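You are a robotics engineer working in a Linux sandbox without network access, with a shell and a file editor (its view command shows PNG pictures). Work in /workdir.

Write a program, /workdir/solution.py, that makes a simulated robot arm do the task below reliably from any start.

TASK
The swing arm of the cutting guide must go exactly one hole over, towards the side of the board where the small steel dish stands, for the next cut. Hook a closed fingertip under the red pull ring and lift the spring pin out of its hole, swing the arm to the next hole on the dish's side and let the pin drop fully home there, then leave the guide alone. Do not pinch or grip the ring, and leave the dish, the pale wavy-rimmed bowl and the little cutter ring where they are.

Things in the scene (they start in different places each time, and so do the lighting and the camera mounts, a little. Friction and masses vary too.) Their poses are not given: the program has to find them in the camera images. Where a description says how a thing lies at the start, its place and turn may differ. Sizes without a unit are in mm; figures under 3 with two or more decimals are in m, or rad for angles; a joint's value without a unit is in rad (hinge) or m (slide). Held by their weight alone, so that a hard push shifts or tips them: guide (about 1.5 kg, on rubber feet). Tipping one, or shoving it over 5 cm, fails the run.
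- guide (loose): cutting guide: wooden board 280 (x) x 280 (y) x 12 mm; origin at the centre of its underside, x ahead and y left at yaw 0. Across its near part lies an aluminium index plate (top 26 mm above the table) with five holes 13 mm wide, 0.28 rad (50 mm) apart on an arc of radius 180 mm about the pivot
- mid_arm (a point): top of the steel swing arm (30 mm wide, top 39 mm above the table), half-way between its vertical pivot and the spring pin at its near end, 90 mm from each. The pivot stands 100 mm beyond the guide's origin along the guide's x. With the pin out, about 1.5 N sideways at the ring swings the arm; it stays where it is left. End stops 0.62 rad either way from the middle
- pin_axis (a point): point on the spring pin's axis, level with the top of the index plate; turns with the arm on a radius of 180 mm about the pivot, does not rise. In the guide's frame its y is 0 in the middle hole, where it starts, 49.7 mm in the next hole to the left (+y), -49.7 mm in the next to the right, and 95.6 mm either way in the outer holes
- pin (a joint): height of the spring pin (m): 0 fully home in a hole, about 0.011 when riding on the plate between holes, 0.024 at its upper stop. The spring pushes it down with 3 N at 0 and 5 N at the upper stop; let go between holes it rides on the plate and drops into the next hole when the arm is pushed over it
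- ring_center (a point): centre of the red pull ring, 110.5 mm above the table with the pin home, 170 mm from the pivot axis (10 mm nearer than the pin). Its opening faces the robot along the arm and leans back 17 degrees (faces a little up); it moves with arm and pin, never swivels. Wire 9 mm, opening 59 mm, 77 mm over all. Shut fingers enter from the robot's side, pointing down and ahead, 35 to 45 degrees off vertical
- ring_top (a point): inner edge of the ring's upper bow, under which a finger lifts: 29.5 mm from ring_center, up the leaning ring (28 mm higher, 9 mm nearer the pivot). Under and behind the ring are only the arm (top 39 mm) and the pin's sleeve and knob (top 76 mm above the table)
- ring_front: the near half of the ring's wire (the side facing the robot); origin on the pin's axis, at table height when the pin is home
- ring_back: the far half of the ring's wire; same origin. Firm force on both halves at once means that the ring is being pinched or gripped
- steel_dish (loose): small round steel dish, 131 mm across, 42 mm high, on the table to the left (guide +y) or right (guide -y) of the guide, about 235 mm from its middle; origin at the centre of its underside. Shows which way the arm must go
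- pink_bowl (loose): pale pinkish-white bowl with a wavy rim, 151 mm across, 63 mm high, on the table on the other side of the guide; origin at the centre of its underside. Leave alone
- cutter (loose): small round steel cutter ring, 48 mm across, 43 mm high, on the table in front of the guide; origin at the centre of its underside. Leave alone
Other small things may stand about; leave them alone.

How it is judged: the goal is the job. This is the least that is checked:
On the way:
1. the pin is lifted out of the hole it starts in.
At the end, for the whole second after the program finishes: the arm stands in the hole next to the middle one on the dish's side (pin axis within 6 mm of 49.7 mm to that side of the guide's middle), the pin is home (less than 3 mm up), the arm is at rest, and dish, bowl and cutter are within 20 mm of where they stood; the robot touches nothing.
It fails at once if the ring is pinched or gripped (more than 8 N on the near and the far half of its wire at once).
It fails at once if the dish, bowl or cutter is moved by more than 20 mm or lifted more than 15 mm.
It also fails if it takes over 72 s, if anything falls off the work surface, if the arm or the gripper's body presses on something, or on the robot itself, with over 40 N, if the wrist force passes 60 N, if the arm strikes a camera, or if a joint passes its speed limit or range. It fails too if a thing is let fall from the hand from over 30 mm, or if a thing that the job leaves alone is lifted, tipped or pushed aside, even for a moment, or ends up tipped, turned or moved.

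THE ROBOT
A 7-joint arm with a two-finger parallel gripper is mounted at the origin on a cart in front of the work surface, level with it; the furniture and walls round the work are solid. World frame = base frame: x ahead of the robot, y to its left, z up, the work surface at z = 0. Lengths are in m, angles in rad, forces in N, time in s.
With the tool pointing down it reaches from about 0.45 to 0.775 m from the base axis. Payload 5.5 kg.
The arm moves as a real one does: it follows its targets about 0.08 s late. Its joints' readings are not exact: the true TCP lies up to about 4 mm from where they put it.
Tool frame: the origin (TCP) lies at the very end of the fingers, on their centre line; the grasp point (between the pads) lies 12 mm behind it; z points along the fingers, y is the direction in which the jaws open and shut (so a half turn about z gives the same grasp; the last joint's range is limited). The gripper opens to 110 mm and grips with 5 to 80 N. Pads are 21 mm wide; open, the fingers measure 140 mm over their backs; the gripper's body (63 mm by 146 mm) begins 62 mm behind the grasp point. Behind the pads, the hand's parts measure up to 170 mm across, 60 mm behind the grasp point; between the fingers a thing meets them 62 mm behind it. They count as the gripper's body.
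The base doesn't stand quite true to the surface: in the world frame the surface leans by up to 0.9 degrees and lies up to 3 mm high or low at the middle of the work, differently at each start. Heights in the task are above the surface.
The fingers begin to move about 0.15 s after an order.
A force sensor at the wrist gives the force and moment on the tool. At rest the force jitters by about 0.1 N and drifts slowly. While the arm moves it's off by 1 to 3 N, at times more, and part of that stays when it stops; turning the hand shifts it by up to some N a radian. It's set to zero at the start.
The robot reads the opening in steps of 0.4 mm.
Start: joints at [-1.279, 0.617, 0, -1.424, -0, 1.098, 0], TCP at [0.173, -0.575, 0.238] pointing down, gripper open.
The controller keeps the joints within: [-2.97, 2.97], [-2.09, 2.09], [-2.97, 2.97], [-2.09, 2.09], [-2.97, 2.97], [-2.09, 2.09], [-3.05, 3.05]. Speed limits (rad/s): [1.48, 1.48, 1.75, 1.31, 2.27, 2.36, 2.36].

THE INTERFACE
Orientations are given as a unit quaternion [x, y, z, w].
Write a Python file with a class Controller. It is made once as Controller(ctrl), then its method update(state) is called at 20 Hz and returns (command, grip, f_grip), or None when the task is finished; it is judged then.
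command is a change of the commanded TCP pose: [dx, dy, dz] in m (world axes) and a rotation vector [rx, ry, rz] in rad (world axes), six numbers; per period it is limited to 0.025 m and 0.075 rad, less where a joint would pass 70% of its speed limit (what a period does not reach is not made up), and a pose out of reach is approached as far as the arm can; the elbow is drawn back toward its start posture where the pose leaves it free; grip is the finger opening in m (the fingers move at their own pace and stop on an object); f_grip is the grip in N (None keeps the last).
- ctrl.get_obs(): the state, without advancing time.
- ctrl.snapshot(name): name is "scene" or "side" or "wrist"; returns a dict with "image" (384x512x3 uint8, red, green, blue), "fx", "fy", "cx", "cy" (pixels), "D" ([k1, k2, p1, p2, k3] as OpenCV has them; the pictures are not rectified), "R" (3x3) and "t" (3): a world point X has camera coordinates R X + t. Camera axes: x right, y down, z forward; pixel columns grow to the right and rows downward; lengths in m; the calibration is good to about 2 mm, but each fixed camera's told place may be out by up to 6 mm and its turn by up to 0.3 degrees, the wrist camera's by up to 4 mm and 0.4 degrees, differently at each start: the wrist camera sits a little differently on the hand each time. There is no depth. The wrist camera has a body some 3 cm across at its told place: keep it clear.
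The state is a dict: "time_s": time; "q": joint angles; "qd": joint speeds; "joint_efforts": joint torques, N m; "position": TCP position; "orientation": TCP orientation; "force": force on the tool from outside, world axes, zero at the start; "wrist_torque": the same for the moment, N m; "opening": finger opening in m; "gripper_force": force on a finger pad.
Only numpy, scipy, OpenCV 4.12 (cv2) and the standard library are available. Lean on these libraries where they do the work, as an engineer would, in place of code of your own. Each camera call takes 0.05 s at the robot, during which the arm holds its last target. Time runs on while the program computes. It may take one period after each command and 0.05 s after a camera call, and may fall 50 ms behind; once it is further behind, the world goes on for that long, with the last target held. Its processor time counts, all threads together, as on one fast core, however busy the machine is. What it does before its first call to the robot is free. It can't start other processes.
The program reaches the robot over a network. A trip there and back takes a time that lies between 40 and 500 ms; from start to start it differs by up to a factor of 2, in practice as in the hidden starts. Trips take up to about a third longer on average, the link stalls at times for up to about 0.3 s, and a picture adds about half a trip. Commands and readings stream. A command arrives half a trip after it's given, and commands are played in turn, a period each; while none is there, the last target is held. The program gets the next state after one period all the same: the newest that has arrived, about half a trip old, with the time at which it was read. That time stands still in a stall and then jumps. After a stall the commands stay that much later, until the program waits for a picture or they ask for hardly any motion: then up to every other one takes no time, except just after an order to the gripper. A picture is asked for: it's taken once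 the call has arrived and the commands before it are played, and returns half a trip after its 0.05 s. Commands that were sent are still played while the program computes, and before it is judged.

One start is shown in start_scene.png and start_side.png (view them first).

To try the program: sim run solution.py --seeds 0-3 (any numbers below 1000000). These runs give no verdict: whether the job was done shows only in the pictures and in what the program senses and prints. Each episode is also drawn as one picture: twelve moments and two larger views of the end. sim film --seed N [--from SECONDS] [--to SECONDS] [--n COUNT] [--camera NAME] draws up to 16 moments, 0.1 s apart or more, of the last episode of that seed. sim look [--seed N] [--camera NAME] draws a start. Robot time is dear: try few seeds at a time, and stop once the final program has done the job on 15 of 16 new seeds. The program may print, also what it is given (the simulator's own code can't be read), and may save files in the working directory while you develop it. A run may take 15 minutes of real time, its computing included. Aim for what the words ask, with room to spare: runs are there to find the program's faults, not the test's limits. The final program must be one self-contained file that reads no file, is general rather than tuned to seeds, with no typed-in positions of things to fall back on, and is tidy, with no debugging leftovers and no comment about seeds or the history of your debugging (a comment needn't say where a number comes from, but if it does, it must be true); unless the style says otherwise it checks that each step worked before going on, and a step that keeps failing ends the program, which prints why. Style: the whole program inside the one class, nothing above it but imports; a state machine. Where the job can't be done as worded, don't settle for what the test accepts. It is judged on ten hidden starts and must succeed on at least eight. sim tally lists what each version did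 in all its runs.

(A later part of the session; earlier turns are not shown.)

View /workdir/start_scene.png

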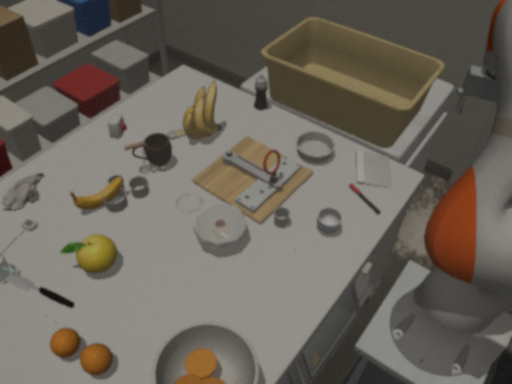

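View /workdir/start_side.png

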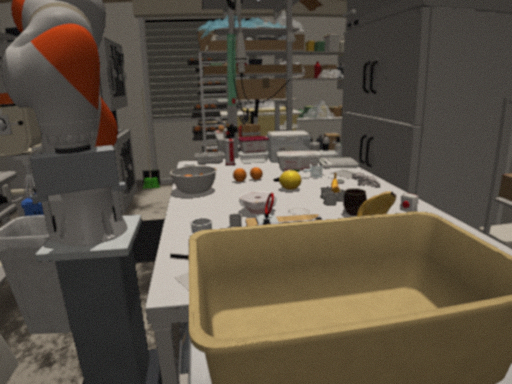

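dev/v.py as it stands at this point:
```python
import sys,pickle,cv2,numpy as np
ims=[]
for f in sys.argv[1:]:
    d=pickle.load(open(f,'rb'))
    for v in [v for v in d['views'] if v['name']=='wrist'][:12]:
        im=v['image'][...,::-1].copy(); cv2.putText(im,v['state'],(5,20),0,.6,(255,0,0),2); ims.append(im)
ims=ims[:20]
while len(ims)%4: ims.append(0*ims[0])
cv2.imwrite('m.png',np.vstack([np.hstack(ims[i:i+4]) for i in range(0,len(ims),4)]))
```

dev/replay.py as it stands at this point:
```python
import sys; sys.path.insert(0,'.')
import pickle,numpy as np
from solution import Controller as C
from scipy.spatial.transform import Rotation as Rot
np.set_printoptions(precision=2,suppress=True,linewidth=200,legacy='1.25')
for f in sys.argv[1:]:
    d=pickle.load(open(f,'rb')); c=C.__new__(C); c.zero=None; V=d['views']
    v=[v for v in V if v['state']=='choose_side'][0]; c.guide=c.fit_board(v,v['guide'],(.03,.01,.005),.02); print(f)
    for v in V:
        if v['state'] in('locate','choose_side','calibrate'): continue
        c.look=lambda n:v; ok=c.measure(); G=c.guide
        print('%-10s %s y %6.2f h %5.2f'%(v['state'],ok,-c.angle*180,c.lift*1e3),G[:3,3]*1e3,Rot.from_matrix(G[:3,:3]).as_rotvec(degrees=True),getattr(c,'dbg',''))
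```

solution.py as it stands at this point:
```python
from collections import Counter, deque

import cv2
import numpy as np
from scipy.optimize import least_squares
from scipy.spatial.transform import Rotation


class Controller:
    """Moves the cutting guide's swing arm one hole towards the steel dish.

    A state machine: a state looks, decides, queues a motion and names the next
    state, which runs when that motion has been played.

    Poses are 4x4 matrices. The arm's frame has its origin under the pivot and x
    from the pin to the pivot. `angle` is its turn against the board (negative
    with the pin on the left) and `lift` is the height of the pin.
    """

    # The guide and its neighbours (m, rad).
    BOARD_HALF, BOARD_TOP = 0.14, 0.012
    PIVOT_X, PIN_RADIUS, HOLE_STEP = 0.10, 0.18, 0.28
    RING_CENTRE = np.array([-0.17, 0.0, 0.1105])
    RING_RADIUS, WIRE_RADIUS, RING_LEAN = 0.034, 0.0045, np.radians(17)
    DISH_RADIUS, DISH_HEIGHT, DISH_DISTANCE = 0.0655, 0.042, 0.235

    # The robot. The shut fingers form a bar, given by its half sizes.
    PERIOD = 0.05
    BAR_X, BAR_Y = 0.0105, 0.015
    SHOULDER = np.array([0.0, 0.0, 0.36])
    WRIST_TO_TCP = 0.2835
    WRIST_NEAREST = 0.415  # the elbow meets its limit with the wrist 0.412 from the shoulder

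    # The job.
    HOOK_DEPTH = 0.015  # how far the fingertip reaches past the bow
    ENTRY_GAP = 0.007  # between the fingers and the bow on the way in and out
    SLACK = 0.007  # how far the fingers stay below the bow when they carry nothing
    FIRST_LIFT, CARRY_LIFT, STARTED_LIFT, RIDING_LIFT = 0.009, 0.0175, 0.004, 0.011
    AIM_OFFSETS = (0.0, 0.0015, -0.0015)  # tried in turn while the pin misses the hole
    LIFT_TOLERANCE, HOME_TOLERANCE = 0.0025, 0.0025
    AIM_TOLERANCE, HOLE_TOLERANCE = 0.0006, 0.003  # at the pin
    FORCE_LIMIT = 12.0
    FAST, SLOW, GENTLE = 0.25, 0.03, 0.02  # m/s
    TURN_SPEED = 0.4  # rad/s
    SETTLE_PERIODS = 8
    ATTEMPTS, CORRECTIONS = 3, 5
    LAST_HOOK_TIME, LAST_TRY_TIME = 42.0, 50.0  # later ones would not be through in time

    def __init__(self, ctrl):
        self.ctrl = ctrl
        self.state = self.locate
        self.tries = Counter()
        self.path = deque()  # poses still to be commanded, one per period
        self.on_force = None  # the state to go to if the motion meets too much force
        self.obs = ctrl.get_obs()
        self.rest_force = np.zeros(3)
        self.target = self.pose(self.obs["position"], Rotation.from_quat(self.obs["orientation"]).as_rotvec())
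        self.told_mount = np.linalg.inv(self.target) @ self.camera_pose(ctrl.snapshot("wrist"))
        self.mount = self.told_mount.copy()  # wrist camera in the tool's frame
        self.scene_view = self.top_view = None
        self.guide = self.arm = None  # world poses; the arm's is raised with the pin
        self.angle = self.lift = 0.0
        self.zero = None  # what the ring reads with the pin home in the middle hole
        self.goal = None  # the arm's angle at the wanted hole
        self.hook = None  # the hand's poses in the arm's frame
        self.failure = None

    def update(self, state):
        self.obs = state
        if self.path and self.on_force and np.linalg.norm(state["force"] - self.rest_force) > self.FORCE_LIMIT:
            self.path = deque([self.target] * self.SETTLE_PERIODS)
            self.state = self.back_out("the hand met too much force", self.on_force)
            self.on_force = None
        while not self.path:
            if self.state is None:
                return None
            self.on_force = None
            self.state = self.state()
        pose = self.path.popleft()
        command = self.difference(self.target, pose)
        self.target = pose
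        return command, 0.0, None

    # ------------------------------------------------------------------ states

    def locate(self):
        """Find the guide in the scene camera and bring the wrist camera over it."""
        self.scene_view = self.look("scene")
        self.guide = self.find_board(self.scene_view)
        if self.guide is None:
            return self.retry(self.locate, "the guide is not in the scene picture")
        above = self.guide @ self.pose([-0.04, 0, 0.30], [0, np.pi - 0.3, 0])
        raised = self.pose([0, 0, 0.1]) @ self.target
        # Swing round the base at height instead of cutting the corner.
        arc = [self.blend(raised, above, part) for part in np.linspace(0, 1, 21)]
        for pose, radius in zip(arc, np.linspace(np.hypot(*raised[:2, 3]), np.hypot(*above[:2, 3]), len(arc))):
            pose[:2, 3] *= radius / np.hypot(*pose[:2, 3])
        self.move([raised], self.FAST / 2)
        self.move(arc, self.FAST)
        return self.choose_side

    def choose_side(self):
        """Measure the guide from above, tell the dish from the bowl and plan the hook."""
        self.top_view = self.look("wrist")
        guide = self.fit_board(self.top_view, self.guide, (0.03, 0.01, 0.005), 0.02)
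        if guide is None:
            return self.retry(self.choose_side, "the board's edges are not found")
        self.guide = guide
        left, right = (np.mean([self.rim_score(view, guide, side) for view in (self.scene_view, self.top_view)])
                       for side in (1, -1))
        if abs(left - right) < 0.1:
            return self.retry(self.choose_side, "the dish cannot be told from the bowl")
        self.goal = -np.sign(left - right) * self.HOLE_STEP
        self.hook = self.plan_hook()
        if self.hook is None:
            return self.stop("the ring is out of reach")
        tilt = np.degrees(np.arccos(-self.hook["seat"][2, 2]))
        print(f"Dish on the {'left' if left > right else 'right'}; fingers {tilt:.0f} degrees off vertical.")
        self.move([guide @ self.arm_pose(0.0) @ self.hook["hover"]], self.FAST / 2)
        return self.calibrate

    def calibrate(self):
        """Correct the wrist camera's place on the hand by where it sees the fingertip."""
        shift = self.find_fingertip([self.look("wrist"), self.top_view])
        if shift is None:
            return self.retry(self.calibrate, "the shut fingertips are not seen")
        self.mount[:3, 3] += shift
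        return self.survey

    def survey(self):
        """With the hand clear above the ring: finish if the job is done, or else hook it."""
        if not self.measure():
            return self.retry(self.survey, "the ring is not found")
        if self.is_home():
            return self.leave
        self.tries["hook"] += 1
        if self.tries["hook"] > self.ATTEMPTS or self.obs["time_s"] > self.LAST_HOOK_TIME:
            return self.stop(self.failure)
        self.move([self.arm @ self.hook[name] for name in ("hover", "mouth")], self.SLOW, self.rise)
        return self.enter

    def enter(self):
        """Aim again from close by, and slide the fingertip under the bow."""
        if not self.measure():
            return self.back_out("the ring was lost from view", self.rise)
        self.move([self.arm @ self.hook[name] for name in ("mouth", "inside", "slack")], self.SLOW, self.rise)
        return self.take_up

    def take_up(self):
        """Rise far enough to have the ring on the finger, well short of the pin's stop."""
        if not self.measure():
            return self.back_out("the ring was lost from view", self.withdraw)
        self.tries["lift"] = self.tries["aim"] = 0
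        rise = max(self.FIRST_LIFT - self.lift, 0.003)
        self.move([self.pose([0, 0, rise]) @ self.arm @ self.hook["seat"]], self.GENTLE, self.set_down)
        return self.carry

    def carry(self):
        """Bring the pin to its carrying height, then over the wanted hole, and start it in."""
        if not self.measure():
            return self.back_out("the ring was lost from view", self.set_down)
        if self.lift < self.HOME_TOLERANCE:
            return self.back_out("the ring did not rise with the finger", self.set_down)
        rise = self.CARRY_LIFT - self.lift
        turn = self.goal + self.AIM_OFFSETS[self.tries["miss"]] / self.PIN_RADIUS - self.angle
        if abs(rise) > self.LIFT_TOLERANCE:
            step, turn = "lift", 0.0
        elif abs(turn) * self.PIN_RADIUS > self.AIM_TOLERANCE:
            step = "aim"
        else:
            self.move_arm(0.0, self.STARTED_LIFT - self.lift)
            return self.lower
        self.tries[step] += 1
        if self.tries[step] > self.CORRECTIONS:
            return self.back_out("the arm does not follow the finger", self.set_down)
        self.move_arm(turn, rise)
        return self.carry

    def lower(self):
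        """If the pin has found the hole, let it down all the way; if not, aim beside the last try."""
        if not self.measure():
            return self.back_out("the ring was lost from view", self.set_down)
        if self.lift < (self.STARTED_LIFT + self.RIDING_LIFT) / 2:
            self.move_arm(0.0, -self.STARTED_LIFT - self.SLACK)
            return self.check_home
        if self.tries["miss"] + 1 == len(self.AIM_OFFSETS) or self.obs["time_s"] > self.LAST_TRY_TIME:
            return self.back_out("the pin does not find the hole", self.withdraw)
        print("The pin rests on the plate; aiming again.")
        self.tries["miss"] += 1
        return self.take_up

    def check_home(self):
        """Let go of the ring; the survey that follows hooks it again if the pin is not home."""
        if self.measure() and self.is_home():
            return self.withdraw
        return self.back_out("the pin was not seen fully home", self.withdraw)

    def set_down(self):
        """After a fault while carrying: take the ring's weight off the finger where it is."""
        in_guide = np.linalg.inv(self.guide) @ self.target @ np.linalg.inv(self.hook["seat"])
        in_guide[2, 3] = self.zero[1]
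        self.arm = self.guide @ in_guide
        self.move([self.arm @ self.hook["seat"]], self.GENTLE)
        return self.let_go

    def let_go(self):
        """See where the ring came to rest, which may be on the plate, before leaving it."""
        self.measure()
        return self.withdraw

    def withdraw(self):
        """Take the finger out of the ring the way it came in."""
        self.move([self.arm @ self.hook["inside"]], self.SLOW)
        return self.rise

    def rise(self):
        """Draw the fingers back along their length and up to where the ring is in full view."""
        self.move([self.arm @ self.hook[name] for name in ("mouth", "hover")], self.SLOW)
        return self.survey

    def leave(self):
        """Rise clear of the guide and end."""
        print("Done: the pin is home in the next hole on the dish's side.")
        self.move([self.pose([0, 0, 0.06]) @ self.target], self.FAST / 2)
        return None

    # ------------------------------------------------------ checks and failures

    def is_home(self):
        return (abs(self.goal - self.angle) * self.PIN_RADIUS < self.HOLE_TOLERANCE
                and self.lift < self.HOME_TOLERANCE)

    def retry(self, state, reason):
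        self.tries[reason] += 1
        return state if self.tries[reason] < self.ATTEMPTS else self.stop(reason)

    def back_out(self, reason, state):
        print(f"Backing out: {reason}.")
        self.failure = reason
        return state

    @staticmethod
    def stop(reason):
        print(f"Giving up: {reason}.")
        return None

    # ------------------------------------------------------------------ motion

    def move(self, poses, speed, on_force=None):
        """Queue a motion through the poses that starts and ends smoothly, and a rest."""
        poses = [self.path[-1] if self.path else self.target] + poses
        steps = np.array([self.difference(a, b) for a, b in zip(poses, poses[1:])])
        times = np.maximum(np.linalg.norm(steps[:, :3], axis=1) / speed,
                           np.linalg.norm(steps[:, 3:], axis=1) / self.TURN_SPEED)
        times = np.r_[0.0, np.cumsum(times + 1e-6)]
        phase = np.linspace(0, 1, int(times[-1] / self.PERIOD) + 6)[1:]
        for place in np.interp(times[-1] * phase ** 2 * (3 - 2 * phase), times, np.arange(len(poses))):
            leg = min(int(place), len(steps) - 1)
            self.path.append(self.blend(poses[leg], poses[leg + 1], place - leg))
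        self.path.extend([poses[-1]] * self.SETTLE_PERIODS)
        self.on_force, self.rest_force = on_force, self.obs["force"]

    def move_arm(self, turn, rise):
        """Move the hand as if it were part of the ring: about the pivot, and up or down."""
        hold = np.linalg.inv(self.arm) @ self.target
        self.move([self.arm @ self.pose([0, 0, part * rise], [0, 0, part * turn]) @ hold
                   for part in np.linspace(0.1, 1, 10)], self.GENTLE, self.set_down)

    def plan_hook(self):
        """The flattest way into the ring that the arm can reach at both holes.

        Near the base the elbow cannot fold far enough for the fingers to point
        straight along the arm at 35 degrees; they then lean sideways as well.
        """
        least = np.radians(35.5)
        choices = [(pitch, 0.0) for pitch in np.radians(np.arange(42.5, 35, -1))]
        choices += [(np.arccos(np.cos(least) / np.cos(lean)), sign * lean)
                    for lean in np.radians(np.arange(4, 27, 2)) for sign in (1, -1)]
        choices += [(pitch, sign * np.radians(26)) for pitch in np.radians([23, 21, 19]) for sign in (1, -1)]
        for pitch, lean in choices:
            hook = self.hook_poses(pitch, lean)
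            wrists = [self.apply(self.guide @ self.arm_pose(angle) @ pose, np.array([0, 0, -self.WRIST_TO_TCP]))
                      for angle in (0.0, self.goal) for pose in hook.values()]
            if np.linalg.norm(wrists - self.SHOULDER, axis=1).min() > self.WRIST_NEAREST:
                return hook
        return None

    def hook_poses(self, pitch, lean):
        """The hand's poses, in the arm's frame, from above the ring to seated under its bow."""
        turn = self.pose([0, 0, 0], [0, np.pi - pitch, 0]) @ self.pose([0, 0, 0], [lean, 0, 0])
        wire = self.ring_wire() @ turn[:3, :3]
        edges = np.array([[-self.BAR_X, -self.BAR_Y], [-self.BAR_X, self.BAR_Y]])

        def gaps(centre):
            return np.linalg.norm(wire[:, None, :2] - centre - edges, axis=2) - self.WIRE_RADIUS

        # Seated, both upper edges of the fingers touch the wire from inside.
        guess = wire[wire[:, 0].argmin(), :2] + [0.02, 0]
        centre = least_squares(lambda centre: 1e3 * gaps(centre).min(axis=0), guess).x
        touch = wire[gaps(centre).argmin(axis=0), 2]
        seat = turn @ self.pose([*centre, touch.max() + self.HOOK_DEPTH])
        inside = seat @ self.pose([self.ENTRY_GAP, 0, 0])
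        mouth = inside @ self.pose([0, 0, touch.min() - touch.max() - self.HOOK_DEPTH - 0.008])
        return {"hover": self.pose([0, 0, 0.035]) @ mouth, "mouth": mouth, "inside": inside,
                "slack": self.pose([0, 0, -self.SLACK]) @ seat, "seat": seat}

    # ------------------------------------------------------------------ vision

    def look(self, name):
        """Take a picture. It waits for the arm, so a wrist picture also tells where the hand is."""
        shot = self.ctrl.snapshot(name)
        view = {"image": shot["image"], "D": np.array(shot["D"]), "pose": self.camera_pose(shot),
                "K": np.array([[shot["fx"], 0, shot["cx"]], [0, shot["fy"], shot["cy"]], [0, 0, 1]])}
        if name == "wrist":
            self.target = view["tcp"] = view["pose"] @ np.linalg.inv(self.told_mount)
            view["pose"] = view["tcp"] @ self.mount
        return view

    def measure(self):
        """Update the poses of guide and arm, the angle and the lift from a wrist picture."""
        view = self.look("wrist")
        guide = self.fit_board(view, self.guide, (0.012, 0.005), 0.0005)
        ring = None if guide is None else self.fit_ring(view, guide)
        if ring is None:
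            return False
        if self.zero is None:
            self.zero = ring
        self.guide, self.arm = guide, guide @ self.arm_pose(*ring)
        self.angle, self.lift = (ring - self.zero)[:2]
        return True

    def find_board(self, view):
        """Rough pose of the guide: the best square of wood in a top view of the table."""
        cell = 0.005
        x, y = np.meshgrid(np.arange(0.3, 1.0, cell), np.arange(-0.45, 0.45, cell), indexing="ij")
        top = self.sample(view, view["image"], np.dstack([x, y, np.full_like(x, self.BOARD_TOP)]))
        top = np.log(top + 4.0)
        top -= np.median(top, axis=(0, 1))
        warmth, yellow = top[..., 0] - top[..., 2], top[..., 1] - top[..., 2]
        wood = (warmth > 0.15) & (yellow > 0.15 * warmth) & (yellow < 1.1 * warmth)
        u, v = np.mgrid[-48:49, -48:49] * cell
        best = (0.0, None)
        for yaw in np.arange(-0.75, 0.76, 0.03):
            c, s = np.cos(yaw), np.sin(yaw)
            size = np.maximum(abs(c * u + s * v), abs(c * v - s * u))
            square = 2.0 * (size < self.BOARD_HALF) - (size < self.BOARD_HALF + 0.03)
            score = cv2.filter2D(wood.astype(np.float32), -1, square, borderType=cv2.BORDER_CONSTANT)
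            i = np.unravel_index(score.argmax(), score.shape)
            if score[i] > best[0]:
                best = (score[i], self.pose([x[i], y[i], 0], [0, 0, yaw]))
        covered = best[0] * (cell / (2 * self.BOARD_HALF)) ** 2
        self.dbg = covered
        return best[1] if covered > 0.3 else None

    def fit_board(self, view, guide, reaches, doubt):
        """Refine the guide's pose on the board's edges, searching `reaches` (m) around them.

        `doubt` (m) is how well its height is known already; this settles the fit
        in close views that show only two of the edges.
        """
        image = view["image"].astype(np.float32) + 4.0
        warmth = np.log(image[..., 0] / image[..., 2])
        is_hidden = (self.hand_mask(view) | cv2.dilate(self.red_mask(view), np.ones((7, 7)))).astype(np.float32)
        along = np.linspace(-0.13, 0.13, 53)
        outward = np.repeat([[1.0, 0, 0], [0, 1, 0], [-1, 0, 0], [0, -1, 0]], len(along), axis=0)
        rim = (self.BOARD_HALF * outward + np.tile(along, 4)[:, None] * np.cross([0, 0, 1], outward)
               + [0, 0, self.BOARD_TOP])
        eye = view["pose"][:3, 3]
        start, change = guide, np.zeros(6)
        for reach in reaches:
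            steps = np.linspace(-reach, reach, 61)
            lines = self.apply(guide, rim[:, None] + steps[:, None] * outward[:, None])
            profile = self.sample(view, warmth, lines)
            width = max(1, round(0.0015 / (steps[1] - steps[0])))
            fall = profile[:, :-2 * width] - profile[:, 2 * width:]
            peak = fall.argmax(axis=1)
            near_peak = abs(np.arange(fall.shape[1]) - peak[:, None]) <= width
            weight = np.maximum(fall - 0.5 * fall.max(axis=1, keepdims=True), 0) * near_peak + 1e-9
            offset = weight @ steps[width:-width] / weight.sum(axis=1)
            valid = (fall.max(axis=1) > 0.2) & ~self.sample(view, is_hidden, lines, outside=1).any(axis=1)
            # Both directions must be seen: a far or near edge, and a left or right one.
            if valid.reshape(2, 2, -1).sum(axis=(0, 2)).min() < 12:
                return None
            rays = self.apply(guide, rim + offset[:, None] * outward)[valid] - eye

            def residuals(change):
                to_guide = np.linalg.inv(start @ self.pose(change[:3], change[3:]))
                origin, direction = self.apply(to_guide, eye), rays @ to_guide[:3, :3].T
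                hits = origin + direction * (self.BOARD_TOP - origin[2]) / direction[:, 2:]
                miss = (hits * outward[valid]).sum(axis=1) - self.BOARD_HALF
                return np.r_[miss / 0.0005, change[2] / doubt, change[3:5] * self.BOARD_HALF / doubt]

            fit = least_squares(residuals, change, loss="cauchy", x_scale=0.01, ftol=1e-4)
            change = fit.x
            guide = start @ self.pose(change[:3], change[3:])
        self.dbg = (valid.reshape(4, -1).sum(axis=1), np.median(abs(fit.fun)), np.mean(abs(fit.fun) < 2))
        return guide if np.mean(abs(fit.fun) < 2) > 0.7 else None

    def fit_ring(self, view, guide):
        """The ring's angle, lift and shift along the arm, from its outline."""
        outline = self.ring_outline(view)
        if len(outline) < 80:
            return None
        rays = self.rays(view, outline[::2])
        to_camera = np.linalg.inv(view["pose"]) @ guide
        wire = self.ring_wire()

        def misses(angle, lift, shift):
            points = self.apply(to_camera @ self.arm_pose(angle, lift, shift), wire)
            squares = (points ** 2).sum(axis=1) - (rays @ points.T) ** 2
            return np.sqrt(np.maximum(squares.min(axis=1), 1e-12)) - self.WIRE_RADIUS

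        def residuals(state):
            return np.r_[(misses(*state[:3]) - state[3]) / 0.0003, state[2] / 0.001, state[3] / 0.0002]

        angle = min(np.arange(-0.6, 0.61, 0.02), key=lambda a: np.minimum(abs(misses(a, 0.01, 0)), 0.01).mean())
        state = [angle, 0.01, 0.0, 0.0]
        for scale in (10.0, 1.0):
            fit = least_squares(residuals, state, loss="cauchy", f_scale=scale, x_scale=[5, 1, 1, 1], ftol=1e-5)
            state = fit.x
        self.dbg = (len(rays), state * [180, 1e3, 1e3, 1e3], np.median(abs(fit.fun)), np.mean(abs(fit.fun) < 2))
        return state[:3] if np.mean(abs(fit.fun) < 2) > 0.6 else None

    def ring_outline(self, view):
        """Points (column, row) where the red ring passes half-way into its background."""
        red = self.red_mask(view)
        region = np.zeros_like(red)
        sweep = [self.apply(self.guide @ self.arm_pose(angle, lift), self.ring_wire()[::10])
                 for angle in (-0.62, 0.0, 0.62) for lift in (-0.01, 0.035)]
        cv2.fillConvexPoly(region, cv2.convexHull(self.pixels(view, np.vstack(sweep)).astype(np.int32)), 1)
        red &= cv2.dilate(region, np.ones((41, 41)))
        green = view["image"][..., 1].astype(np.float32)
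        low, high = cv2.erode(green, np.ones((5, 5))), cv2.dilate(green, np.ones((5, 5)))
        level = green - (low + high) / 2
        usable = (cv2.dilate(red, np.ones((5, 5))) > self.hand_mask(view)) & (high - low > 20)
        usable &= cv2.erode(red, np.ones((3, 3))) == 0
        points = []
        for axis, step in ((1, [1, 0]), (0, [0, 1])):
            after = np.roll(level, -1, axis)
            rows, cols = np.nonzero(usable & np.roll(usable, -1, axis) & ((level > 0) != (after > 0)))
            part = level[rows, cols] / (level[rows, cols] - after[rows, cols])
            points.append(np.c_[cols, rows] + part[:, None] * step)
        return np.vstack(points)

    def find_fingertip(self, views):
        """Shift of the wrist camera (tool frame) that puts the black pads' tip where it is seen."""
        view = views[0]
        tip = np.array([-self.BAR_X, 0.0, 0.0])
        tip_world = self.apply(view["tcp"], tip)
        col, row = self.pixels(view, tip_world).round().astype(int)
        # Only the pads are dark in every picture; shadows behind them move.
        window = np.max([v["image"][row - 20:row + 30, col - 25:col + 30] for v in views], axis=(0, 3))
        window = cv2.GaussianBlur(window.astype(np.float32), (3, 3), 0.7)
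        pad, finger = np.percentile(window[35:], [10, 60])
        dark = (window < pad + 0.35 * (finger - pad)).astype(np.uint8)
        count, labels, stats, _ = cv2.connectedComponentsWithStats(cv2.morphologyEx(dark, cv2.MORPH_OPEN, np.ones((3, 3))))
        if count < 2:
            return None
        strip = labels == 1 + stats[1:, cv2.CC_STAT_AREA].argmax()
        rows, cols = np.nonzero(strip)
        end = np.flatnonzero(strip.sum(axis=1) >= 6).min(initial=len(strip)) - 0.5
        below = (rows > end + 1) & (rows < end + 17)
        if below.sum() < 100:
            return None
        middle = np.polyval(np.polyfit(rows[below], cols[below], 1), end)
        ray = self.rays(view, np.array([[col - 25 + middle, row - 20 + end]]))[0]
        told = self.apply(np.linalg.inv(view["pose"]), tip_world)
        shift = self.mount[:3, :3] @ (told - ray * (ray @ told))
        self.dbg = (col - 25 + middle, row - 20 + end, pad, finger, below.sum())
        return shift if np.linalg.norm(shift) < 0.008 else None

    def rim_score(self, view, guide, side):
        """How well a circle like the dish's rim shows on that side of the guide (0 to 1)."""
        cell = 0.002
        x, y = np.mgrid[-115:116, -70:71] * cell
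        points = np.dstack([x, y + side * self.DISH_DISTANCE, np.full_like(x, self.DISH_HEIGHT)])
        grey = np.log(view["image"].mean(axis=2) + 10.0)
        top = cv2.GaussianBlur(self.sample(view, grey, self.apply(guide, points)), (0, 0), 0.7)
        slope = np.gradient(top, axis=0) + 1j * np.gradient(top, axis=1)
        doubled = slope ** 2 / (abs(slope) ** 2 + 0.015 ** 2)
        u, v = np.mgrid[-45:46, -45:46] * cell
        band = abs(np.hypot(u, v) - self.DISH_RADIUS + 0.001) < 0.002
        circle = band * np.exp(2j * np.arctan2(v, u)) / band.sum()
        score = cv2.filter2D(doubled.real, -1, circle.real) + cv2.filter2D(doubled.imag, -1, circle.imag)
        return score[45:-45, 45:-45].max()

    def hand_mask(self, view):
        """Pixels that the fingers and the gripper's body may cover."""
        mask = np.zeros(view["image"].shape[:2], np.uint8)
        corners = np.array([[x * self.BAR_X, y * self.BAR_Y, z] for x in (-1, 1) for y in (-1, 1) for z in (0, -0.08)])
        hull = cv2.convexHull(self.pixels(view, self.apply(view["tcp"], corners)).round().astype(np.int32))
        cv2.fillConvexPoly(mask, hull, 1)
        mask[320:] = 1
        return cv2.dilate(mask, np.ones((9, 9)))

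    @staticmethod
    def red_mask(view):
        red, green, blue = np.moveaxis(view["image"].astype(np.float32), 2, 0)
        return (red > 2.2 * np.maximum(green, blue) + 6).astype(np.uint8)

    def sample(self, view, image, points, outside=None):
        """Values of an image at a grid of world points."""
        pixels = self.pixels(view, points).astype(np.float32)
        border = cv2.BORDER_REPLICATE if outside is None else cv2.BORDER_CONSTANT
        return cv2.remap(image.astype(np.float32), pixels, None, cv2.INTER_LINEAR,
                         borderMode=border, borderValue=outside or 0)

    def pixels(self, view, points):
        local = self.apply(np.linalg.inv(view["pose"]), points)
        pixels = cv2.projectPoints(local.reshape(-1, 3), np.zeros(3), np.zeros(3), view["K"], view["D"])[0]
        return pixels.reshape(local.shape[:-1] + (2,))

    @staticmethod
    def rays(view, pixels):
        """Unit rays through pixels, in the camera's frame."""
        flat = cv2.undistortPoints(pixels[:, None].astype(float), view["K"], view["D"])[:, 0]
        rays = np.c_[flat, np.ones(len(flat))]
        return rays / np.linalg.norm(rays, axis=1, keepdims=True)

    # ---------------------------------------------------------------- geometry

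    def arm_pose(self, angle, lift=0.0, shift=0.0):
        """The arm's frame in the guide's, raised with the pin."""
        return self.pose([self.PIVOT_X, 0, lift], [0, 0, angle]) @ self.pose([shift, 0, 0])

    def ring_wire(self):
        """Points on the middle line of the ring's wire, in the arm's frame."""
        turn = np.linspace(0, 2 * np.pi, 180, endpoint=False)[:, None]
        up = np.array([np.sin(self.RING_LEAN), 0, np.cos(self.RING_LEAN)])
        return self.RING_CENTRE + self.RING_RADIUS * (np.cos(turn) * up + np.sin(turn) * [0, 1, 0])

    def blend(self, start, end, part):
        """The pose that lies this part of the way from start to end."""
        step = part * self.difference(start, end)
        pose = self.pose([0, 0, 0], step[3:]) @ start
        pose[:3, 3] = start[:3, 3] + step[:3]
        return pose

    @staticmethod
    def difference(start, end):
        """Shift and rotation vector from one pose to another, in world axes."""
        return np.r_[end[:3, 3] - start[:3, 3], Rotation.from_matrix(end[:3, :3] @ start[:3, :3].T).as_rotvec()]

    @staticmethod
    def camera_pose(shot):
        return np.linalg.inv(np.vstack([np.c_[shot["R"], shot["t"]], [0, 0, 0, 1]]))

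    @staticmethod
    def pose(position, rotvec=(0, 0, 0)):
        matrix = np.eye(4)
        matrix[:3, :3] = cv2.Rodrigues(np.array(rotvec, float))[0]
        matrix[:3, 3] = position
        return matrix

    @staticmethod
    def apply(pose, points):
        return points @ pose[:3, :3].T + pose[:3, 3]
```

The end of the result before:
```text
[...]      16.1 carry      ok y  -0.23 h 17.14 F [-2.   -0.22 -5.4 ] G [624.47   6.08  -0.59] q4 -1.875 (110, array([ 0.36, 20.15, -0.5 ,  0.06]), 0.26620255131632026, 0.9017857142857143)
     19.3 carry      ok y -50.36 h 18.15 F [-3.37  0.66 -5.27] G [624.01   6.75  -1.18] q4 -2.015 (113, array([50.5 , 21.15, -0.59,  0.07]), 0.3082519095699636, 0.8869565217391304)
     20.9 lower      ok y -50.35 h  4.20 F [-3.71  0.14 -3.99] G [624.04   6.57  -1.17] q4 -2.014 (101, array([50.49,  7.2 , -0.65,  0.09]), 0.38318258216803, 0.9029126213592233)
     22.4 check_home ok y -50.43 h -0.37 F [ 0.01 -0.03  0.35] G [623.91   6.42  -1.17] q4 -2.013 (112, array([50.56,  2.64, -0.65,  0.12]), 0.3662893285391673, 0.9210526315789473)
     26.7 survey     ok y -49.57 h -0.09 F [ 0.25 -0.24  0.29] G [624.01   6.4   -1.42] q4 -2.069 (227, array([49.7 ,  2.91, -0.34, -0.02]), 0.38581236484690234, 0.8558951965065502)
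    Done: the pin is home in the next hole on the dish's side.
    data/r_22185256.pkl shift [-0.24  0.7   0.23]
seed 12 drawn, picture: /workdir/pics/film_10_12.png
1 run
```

```bash
cd /workdir; sed -i 's/FIRST_LIFT, CARRY_LIFT, STARTED_LIFT, RIDING_LIFT = 0.009/FIRST_LIFT, CARRY_LIFT, STARTED_LIFT, RIDING_LIFT = 0.012/' solution.py
python3 dev/v.py data/r_22185256.pkl
(cat solution.py dev/wrap.py; echo "    AIM_OFFSETS=(0.005,0.003,0.0018,0.0)") > dev/miss.py; sim run dev/miss.py --seeds 8
```

View /workdir/m.png

```text
seed 8: ran (45.65 s, 0.19 s of it while the program computed)
  peaks (forces smoothed over 0.04 s; joint_speed as a share of its limit): {'wrist_N': 30.04, 'joint_speed': 0.62}
  printed:
    Dish on the left; fingers 36 degrees off vertical.
      8.9 survey     ok y  -0.00 h  0.00 F [1.28 0.48 0.67] G [603.52  55.57  -4.  ] q4 -2.070 (250, array([ 0.36,  1.08, -0.9 , -0.02]), 0.34716985406808265, 0.8333333333333334)
     11.3 enter      ok y   0.41 h  1.34 F [1.29 0.43 0.82] G [603.01  55.64  -4.07] q4 -2.067 (246, array([-0.05,  2.41,  0.03, -0.04]), 0.30557650339784975, 0.8991935483870968)
     13.7 take_up    ok y  -0.13 h  0.49 F [1.14 0.37 0.48] G [602.89  55.71  -4.14] q4 -2.018 (106, array([ 0.49,  1.56, -0.19,  0.17]), 0.263421067607418, 0.8703703703703703)
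     15.4 carry      ok y   0.03 h  9.85 F [ 0.77  1.61 -4.46] G [602.87  55.63  -4.24] q4 -2.022 (95, array([ 0.33, 10.92, -0.08,  0.14]), 0.2422700387744788, 0.8865979381443299)
     16.7 carry      ok y   0.11 h 17.55 F [ 0.72  1.45 -5.04] G [602.92  55.66  -4.17] q4 -2.022 (93, array([ 0.25, 18.62, -0.18,  0.08]), 0.2529519456464436, 0.9052631578947369)
     19.6 carry      ok y  55.11 h 56.49 F [-0.75 -0.74 -4.79] G [603.11  55.02  -3.63] q4 -1.867 (93, array([-54.75,  57.56,   5.18,  -1.85]), 0.85660321776915, 0.7368421052631579)
    Backing out: the hand met too much force.
     23.9 let_go     ok y  44.65 h 10.92 F [0.88 0.17 0.32] G [601.12  54.51  -3.54] q4 -1.866 (104, array([-44.29,  11.99,   0.19,   0.17]), 0.14870613033701485, 0.9811320754716981)
     28.2 survey     ok y  44.37 h 12.43 F [1.01 0.26 0.49] G [601.74  54.13  -3.78] q4 -1.896 (218, array([-44.  ,  13.51,  -0.14,  -0.07]), 0.34118096247537655, 0.9090909090909091)
     30.2 enter      ok y  44.44 h 12.38 F [0.92 0.2  0.62] G [601.63  54.3   -3.63] q4 -1.900 (245, array([-44.08,  13.45,  -0.03,  -0.06]), 0.3132085204035488, 0.9149797570850202)
     32.6 take_up    ok y  44.36 h 11.27 F [0.79 0.41 0.52] G [601.31  54.64  -3.62] q4 -1.875 (104, array([-44.  ,  12.34,  -0.03,   0.14]), 0.18760433074939525, 0.9528301886792453)
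     33.9 carry      ok y  44.38 h 11.74 F [ 0.68  1.09 -4.46] G [601.28  54.51  -3.64] q4 -1.878 (97, array([-44.02,  12.81,   0.06,   0.18]), 0.23587901241803128, 0.9292929292929293)
     35.0 carry      ok y  44.47 h 17.53 F [ 0.68  1.28 -5.06] G [601.26  54.49  -3.67] q4 -1.878 (95, array([-44.11,  18.61,   0.17,   0.17]), 0.21534104341343294, 0.9278350515463918)
     35.9 carry      ok y  54.29 h 54.53 F [-0.77 -0.55 -4.93] G [601.25  54.52  -3.57] q4 -1.874 (100, array([-53.93,  55.61,   4.93,  -1.68]), 0.8654305100705484, 0.7549019607843137)
    Backing out: the hand met too much force.
     40.0 let_go     ok y  44.69 h 10.99 F [0.95 0.26 0.38] G [599.96  54.29  -3.52] q4 -1.873 (110, array([-44.33,  12.06,   0.22,   0.17]), 0.2151633317920332, 0.9553571428571429)
     44.3 survey     ok y  44.24 h 12.21 F [1.   0.19 0.56] G [600.63  53.96  -3.77] q4 -1.899 (218, array([-43.88,  13.29,  -0.14,  -0.07]), 0.31012762526309856, 0.9136363636363637)
    Giving up: the hand met too much force.
    data/r_22194972.pkl shift [-1.65 -0.65  0.75]
seed 8 drawn, picture: /workdir/pics/film_11_8.png
1 run
```

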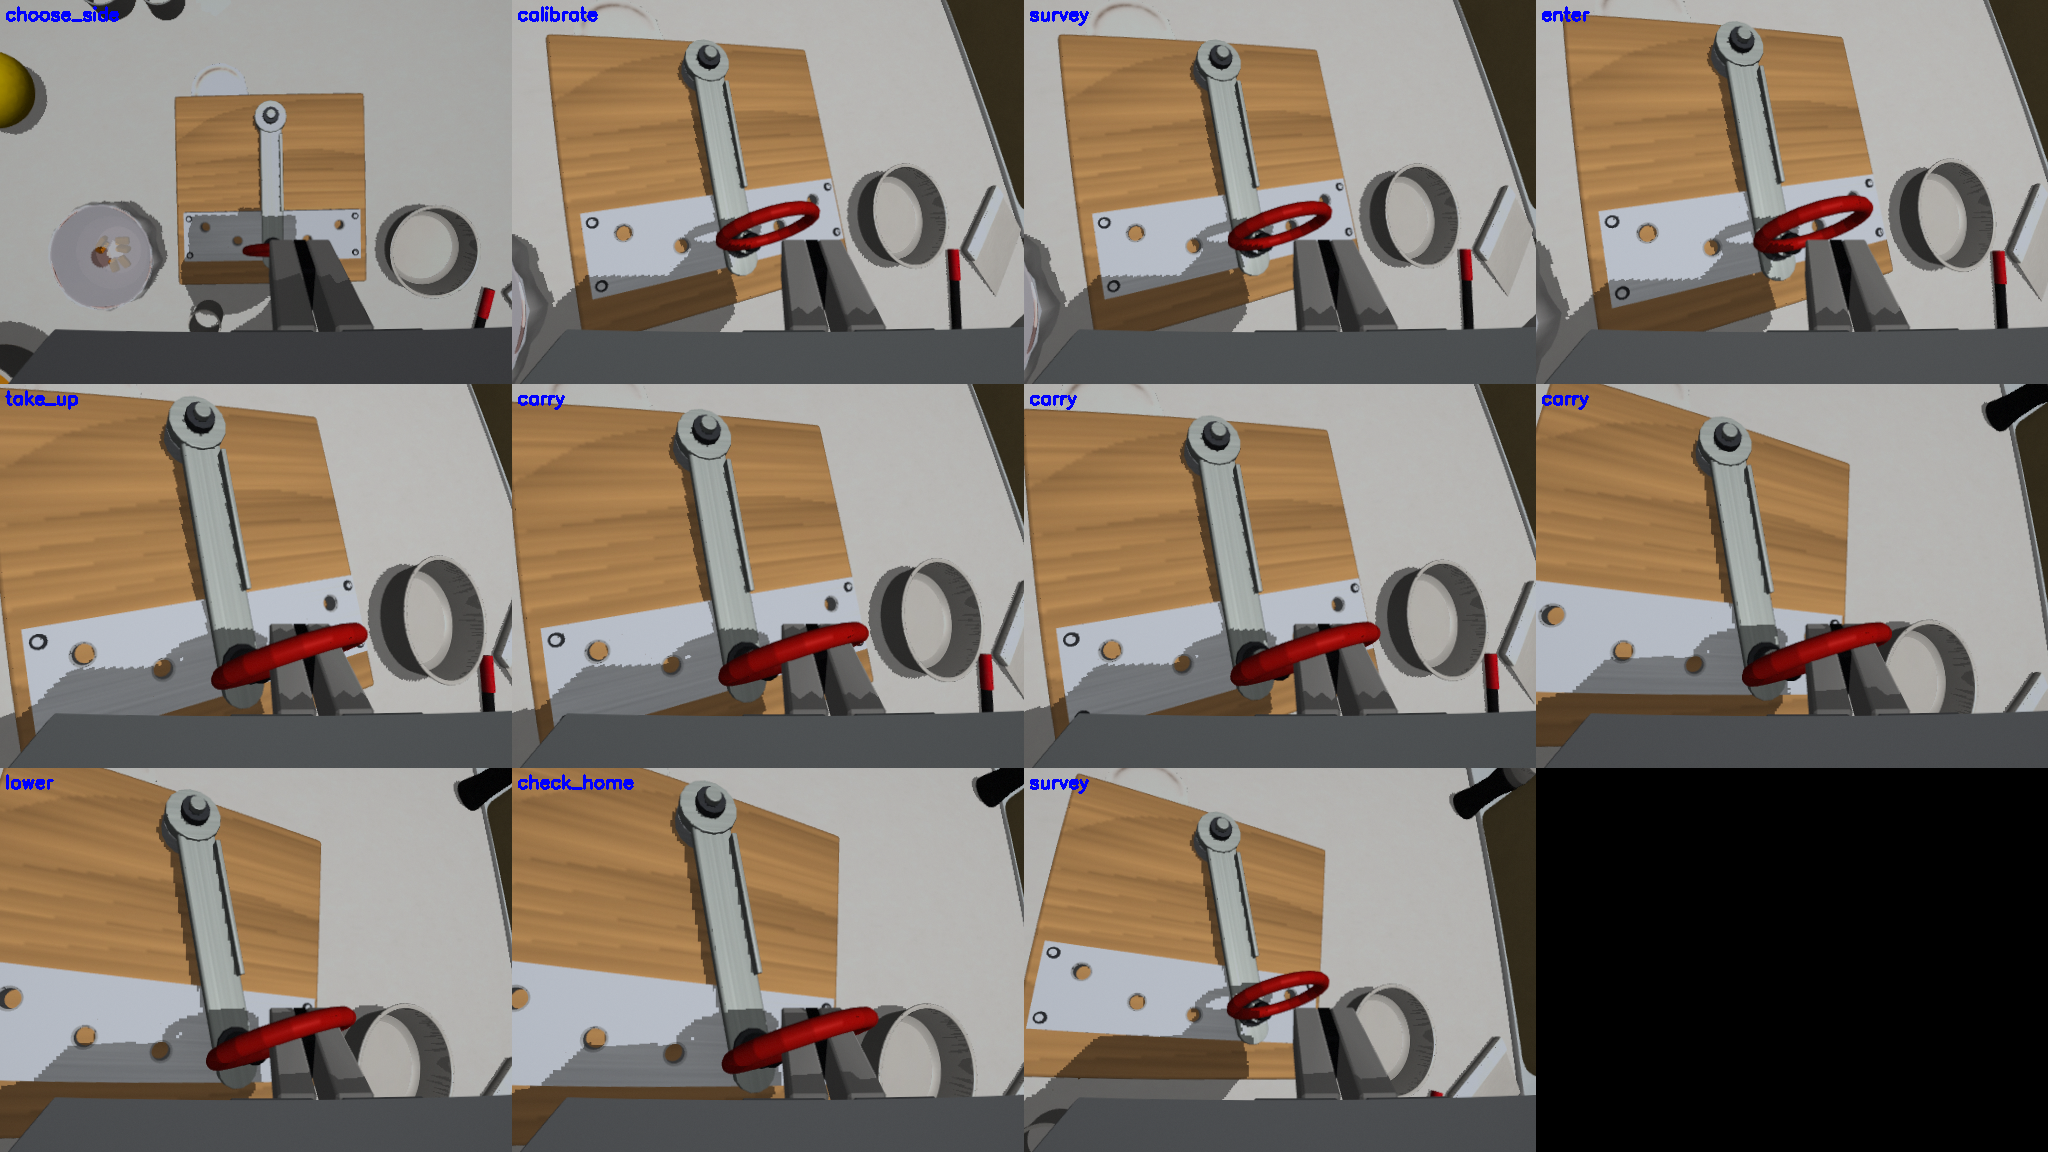

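```bash
cd /workdir; cat > dev/edit3.py <<'E'
s=open('solution.py').read()
def rep(a,b):
    global s
    assert s.count(a)==1,a
    s=s.replace(a,b)
a=s.index("        def residuals(state):"); b=s.index("    def ring_outline")
s=s[:a]+'''        def residuals(state):
            """The last unknown is how much thicker than it is the wire appears."""
            return np.r_[self.soften((misses(*state[:3]) - state[3]) / 0.0003), state[2] / 0.001, state[3] / 0.0001]

        angle = min(np.arange(-0.62, 0.63, 0.01), key=lambda a: np.minimum(abs(misses(a, 0.012, 0)), 0.005).mean())
        rays = rays[misses(angle, 0.012, 0) < 0.01]
        if len(rays) < 40:
            return None
        fits = [least_squares(residuals, [angle, lift, 0, 0], x_scale=[5, 1, 1, 1], ftol=1e-5)
                for lift in (0.0, 0.012, 0.024)]
        fit = min(fits, key=lambda fit: fit.cost)
        self.dbg = (len(rays), fit.x * [180, 1e3, 1e3, 1e3], np.mean(abs(fit.fun) < 1.3), np.array([f.x[1] * 1e3 for f in fits]))
        is_possible = -0.008 < fit.x[1] < 0.032 and abs(fit.x[2]) < 0.004
        return fit.x[:3] if is_possible and np.mean(abs(fit.fun) < 1.3) > 0.6 else None

'''+s[b:]
rep("np.r_[miss / 0.0005, change[2]","np.r_[self.soften(miss / 0.0005), change[2]")
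rep('change, loss="cauchy", x_scale=0.01, ftol=1e-4)','change, x_scale=0.01, ftol=1e-5)')
rep("return guide if np.mean(abs(fit.fun) < 2) > 0.7","return guide if np.mean(abs(fit.fun) < 1.3) > 0.7")
rep('''    def sample(self''','''    @staticmethod
    def soften(residuals):
        """Cauchy's loss on measurements alone, so that a fit's priors keep their full weight."""
        return np.sign(residuals) * np.sqrt(np.log1p(residuals ** 2))

    def sample(self''')
rep('''        if self.lift < self.HOME_TOLERANCE:
            return self.back_out("the ring did not rise with the finger", self.set_down)
''','''        off_seat = np.linalg.norm((self.arm @ self.hook["seat"] - self.target)[:3, 3])
        if self.lift < self.HOME_TOLERANCE or off_seat > self.SEAT_TOLERANCE:
            return self.back_out("the ring is not on the finger", self.set_down)
''')
rep("LIFT_TOLERANCE, HOME_TOLERANCE = 0.0025, 0.0025","LIFT_TOLERANCE, HOME_TOLERANCE, SEAT_TOLERANCE = 0.0025, 0.0025, 0.01")
open('solution.py','w').write(s)
E
python3 dev/edit3.py; time python3 dev/replay.py data/r_2216194* data/r_2217* data/r_2218* data/r_2219*
```

```text
data/r_22161944.pkl
survey     True y  -0.00 h  0.00 [712.87 -43.32  -2.31] [ 0.71  0.21 -3.25] (157, array([ 0.99,  2.74, -0.77, -0.01]), 0.9874213836477987, array([ 2.74, 21.16, 22.31]))
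enter      True y   0.31 h -0.09 [713.03 -43.36  -2.  ] [ 0.81  0.22 -3.24] (268, array([ 0.68,  2.65, -0.91, -0.02]), 0.9740740740740741, array([ 2.65, 15.64, 34.09]))
take_up    False y   0.31 h -0.09 [713.03 -43.36  -2.  ] [ 0.81  0.22 -3.24] (250, array([-3.08, 29.98, -0.97, -0.13]), 0.503968253968254, array([ 0.83, 29.98, 29.91]))
carry      True y   0.26 h  8.96 [713.04 -43.37  -1.78] [ 0.8   0.23 -3.23] (228, array([ 0.72, 11.7 , -0.95,  0.02]), 0.991304347826087, array([11.7, 11.7, 11.7]))
carry      True y   0.13 h 17.22 [713.05 -43.37  -1.85] [ 0.76  0.22 -3.26] (226, array([ 0.85, 19.96, -0.94,  0.03]), 0.9956140350877193, array([ 0.  , 19.96, 19.96]))
carry      True y  51.39 h 16.31 [712.58 -44.95  -1.05] [ 0.72  0.23 -3.3 ] (230, array([-50.4 ,  19.04,  -0.65,   0.04]), 0.9870689655172413, array([52.95, 19.04, 19.04]))
carry      True y  51.38 h 17.69 [712.53 -44.99  -0.98] [ 0.73  0.27 -3.29] (223, array([-50.39,  20.43,  -0.67,   0.01]), 0.9911111111111112, array([20.43, 20.43, 20.43]))
carry      True y  50.60 h 17.41 [712.51 -45.01  -0.88] [ 0.76  0.32 -3.29] (224, array([-49.62,  20.14,  -0.8 ,   0.01]), 0.9911504424778761, array([20.14, 20.14, 20.14]))
check_home False y  50.60 h 17.41 [712.51 -45.01  -0.88] [ 0.76  0.32 -3.29] (242, array([-53.03,  29.46,  -0.71,  -0.1 ]), 0.5122950819672131, array([ 0.14, 18.58, 29.46]))
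survey     True y  50.58 h -1.47 [712.34 -45.18  -1.  ] [ 0.75  0.28 -3.27] (157, array([-49.59,   1.26,  -0.45,  -0.03]), 0.9811320754716981, array([ 1.26, 41.73, 41.72]))
data/r_22179560.pkl
survey     True y  -0.00 h  0.00 [609.15 -14.19  -8.27] [-0.67  0.09  4.56] (191, array([ 0.58,  3.15,  0.01, -0.03]), 0.9792746113989638, array([0.  , 3.15, 3.16]))
enter      True y   0.05 h -0.26 [609.24 -14.    -7.69] [-0.62  0.11  4.57] (236, array([ 0.53,  2.9 , -0.12, -0.04]), 0.957983193277311, array([0. , 2.9, 2.9]))
take_up    True y  -0.30 h -0.37 [609.36 -13.79  -7.69] [-0.66  0.14  4.56] (172, array([ 0.88,  2.79, -0.49,  0.04]), 0.9540229885057471, array([0.  , 2.79, 2.79]))
carry      True y   0.06 h  4.50 [609.27 -14.13  -7.68] [-0.62  0.11  4.54] (132, array([ 0.53,  7.66, -0.22,  0.02]), 0.9925373134328358, array([0.  , 7.66, 7.66]))
carry      True y   0.10 h 17.09 [609.16 -14.32  -7.68] [-0.64  0.12  4.54] (133, array([ 0.48, 20.24, -0.13,  0.01]), 0.9851851851851852, array([ 0.  , 20.24, 20.24]))
carry      True y -50.10 h 15.95 [608.87 -13.78  -7.51] [-0.72  0.38  4.48] (132, array([50.69, 19.11, -0.74,  0.01]), 0.9776119402985075, array([19.11, 19.11, 19.11]))
carry      True y -50.72 h 17.79 [608.82 -13.82  -7.58] [-0.72  0.42  4.5 ] (132, array([51.3 , 20.94, -0.85,  0.  ]), 0.9776119402985075, array([20.94, 20.94, 20.94]))
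lower      True y -50.53 h  3.85 [608.9  -13.7   -7.47] [-0.66  0.47  4.52] (130, array([51.11,  7.  , -1.01,  0.02]), 0.9848484848484849, array([7., 7., 7.]))
check_home True y -50.24 h -1.23 [608.81 -13.79  -7.65] [-0.54  0.34  4.58] (142, array([50.82,  1.92, -0.64,  0.04]), 0.9861111111111112, array([1.92, 1.92, 1.92]))
survey     True y -50.38 h -1.77 [608.5  -13.9   -8.05] [-0.64  0.45  4.51] (185, array([50.96,  1.38, -0.48,  0.01]), 0.9625668449197861, array([1.38, 1.38, 1.38]))
data/r_22185256.pkl
survey     True y  -0.00 h  0.00 [624.88   6.19  -1.04] [-0.41 -0.52 -7.47] (234, array([ 0.27,  3.29, -0.22, -0.05]), 0.885593220338983, array([3.29, 3.28, 3.29]))
enter      True y  -0.07 h -0.67 [624.74   6.16  -0.54] [-0.44 -0.44 -7.44] (246, array([ 0.35,  2.61, -0.42, -0.04]), 0.9032258064516129, array([2.61, 2.61, 2.61]))
take_up    True y  -0.14 h -1.16 [624.49   6.01  -0.51] [-0.39 -0.38 -7.5 ] (105, array([ 0.41,  2.13, -0.72,  0.09]), 0.9252336448598131, array([2.13, 2.13, 2.13]))
carry      True y   0.01 h  8.98 [624.44   6.08  -0.54] [-0.4  -0.44 -7.46] (108, array([ 0.26, 12.27, -0.36,  0.05]), 0.9272727272727272, array([ 0.  , 12.27, 12.27]))
carry      True y  -0.06 h 16.94 [624.48   6.08  -0.58] [-0.37 -0.41 -7.49] (110, array([ 0.33, 20.22, -0.49,  0.05]), 0.9107142857142857, array([20.22, 20.22, 20.22]))
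carry      True y -50.30 h 17.85 [623.93   6.87  -1.03] [-0.34 -0.26 -7.44] (113, array([50.57, 21.14, -0.51,  0.04]), 0.8869565217391304, array([21.14, 21.14, 21.14]))
lower      True y -50.27 h  3.95 [623.95   6.7   -1.02] [-0.36 -0.28 -7.47] (101, array([50.54,  7.24, -0.56,  0.06]), 0.912621359223301, array([7.24, 7.24, 7.24]))
check_home True y -50.31 h -0.58 [623.82   6.54  -1.02] [-0.35 -0.28 -7.46] (112, array([50.58,  2.71, -0.56,  0.08]), 0.9210526315789473, array([2.71, 2.71, 2.71]))
survey     True y -49.49 h -0.50 [624.02   6.41  -1.39] [-0.18 -0.28 -7.31] (227, array([49.76,  2.79, -0.4 , -0.02]), 0.8602620087336245, array([2.79, 2.79, 2.78]))
data/r_22194972.pkl
survey     True y  -0.00 h  0.00 [603.54  55.6   -4.2 ] [-0.35  0.65  6.37] (250, array([ 0.42,  1.57, -0.79, -0.03]), 0.8333333333333334, array([1.57, 1.57, 1.57]))
enter      True y   0.35 h  0.79 [603.09  55.67  -4.11] [-0.31  0.49  6.33] (246, array([ 0.07,  2.36, -0.12, -0.04]), 0.907258064516129, array([2.36, 2.36, 2.36]))
take_up    True y  -0.01 h  0.32 [602.96  55.74  -4.18] [-0.33  0.49  6.3 ] (106, array([ 0.43,  1.89, -0.26,  0.1 ]), 0.8703703703703703, array([1.89, 1.89, 1.89]))
carry      True y   0.16 h  9.60 [602.89  55.65  -4.25] [-0.28  0.47  6.31] (95, array([ 0.26, 11.17, -0.1 ,  0.1 ]), 0.8969072164948454, array([ 0.  , 11.17, 11.17]))
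carry      True y   0.22 h 17.18 [602.93  55.67  -4.17] [-0.3   0.51  6.33] (93, array([ 0.2 , 18.75, -0.17,  0.06]), 0.9052631578947369, array([18.75, 18.75, 18.75]))
carry      True y  44.49 h 15.40 [603.19  55.07  -3.69] [-0.38  0.36  6.37] (93, array([-44.07,  16.98,   0.09,   0.12]), 0.9368421052631579, array([16.98, 16.98, 16.98]))
let_go     True y  44.70 h 10.69 [601.17  54.54  -3.58] [-0.33  0.34  6.54] (104, array([-44.28,  12.26,   0.16,   0.13]), 0.9716981132075472, array([12.26, 12.26, 12.26]))
survey     True y  44.49 h 11.88 [601.71  54.12  -3.76] [-0.5   0.44  6.45] (218, array([-44.06,  13.45,  -0.1 ,  -0.07]), 0.9136363636363637, array([13.45, 13.45, 13.45]))
enter      True y  44.52 h 11.86 [601.62  54.3   -3.62] [-0.52  0.4   6.46] (245, array([-44.1 ,  13.43,  -0.02,  -0.06]), 0.9230769230769231, array([13.43, 13.43, 13.43]))
take_up    True y  44.48 h 10.99 [601.33  54.65  -3.64] [-0.4   0.39  6.5 ] (104, array([-44.06,  12.57,  -0.02,   0.1 ]), 0.9528301886792453, array([12.57, 12.57, 12.57]))
carry      True y  44.58 h 11.58 [601.29  54.52  -3.64] [-0.37  0.37  6.53] (97, array([-44.16,  13.15,   0.09,   0.13]), 0.9292929292929293, array([13.15, 13.15, 13.15]))
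carry      True y  44.67 h 17.34 [601.27  54.48  -3.67] [-0.37  0.34  6.52] (95, array([-44.24,  18.91,   0.2 ,   0.12]), 0.9278350515463918, array([18.91, 18.91, 18.91]))
carry      True y  44.74 h 16.49 [601.25  54.52  -3.57] [-0.34  0.34  6.54] (100, array([-44.32,  18.06,   0.26,   0.14]), 0.9215686274509803, array([18.06, 18.06, 18.06]))
let_go     True y  44.83 h 10.69 [599.97  54.3   -3.53] [-0.32  0.34  6.61] (110, array([-44.41,  12.26,   0.24,   0.13]), 0.9642857142857143, array([12.26, 12.26, 12.26]))
survey     True y  44.37 h 11.64 [600.6   53.95  -3.74] [-0.49  0.44  6.52] (218, array([-43.94,  13.21,  -0.09,  -0.07]), 0.9227272727272727, array([13.21, 13.21, 13.21]))

real	0m3.859s
user	0m3.980s
sys	0m0.311s
```

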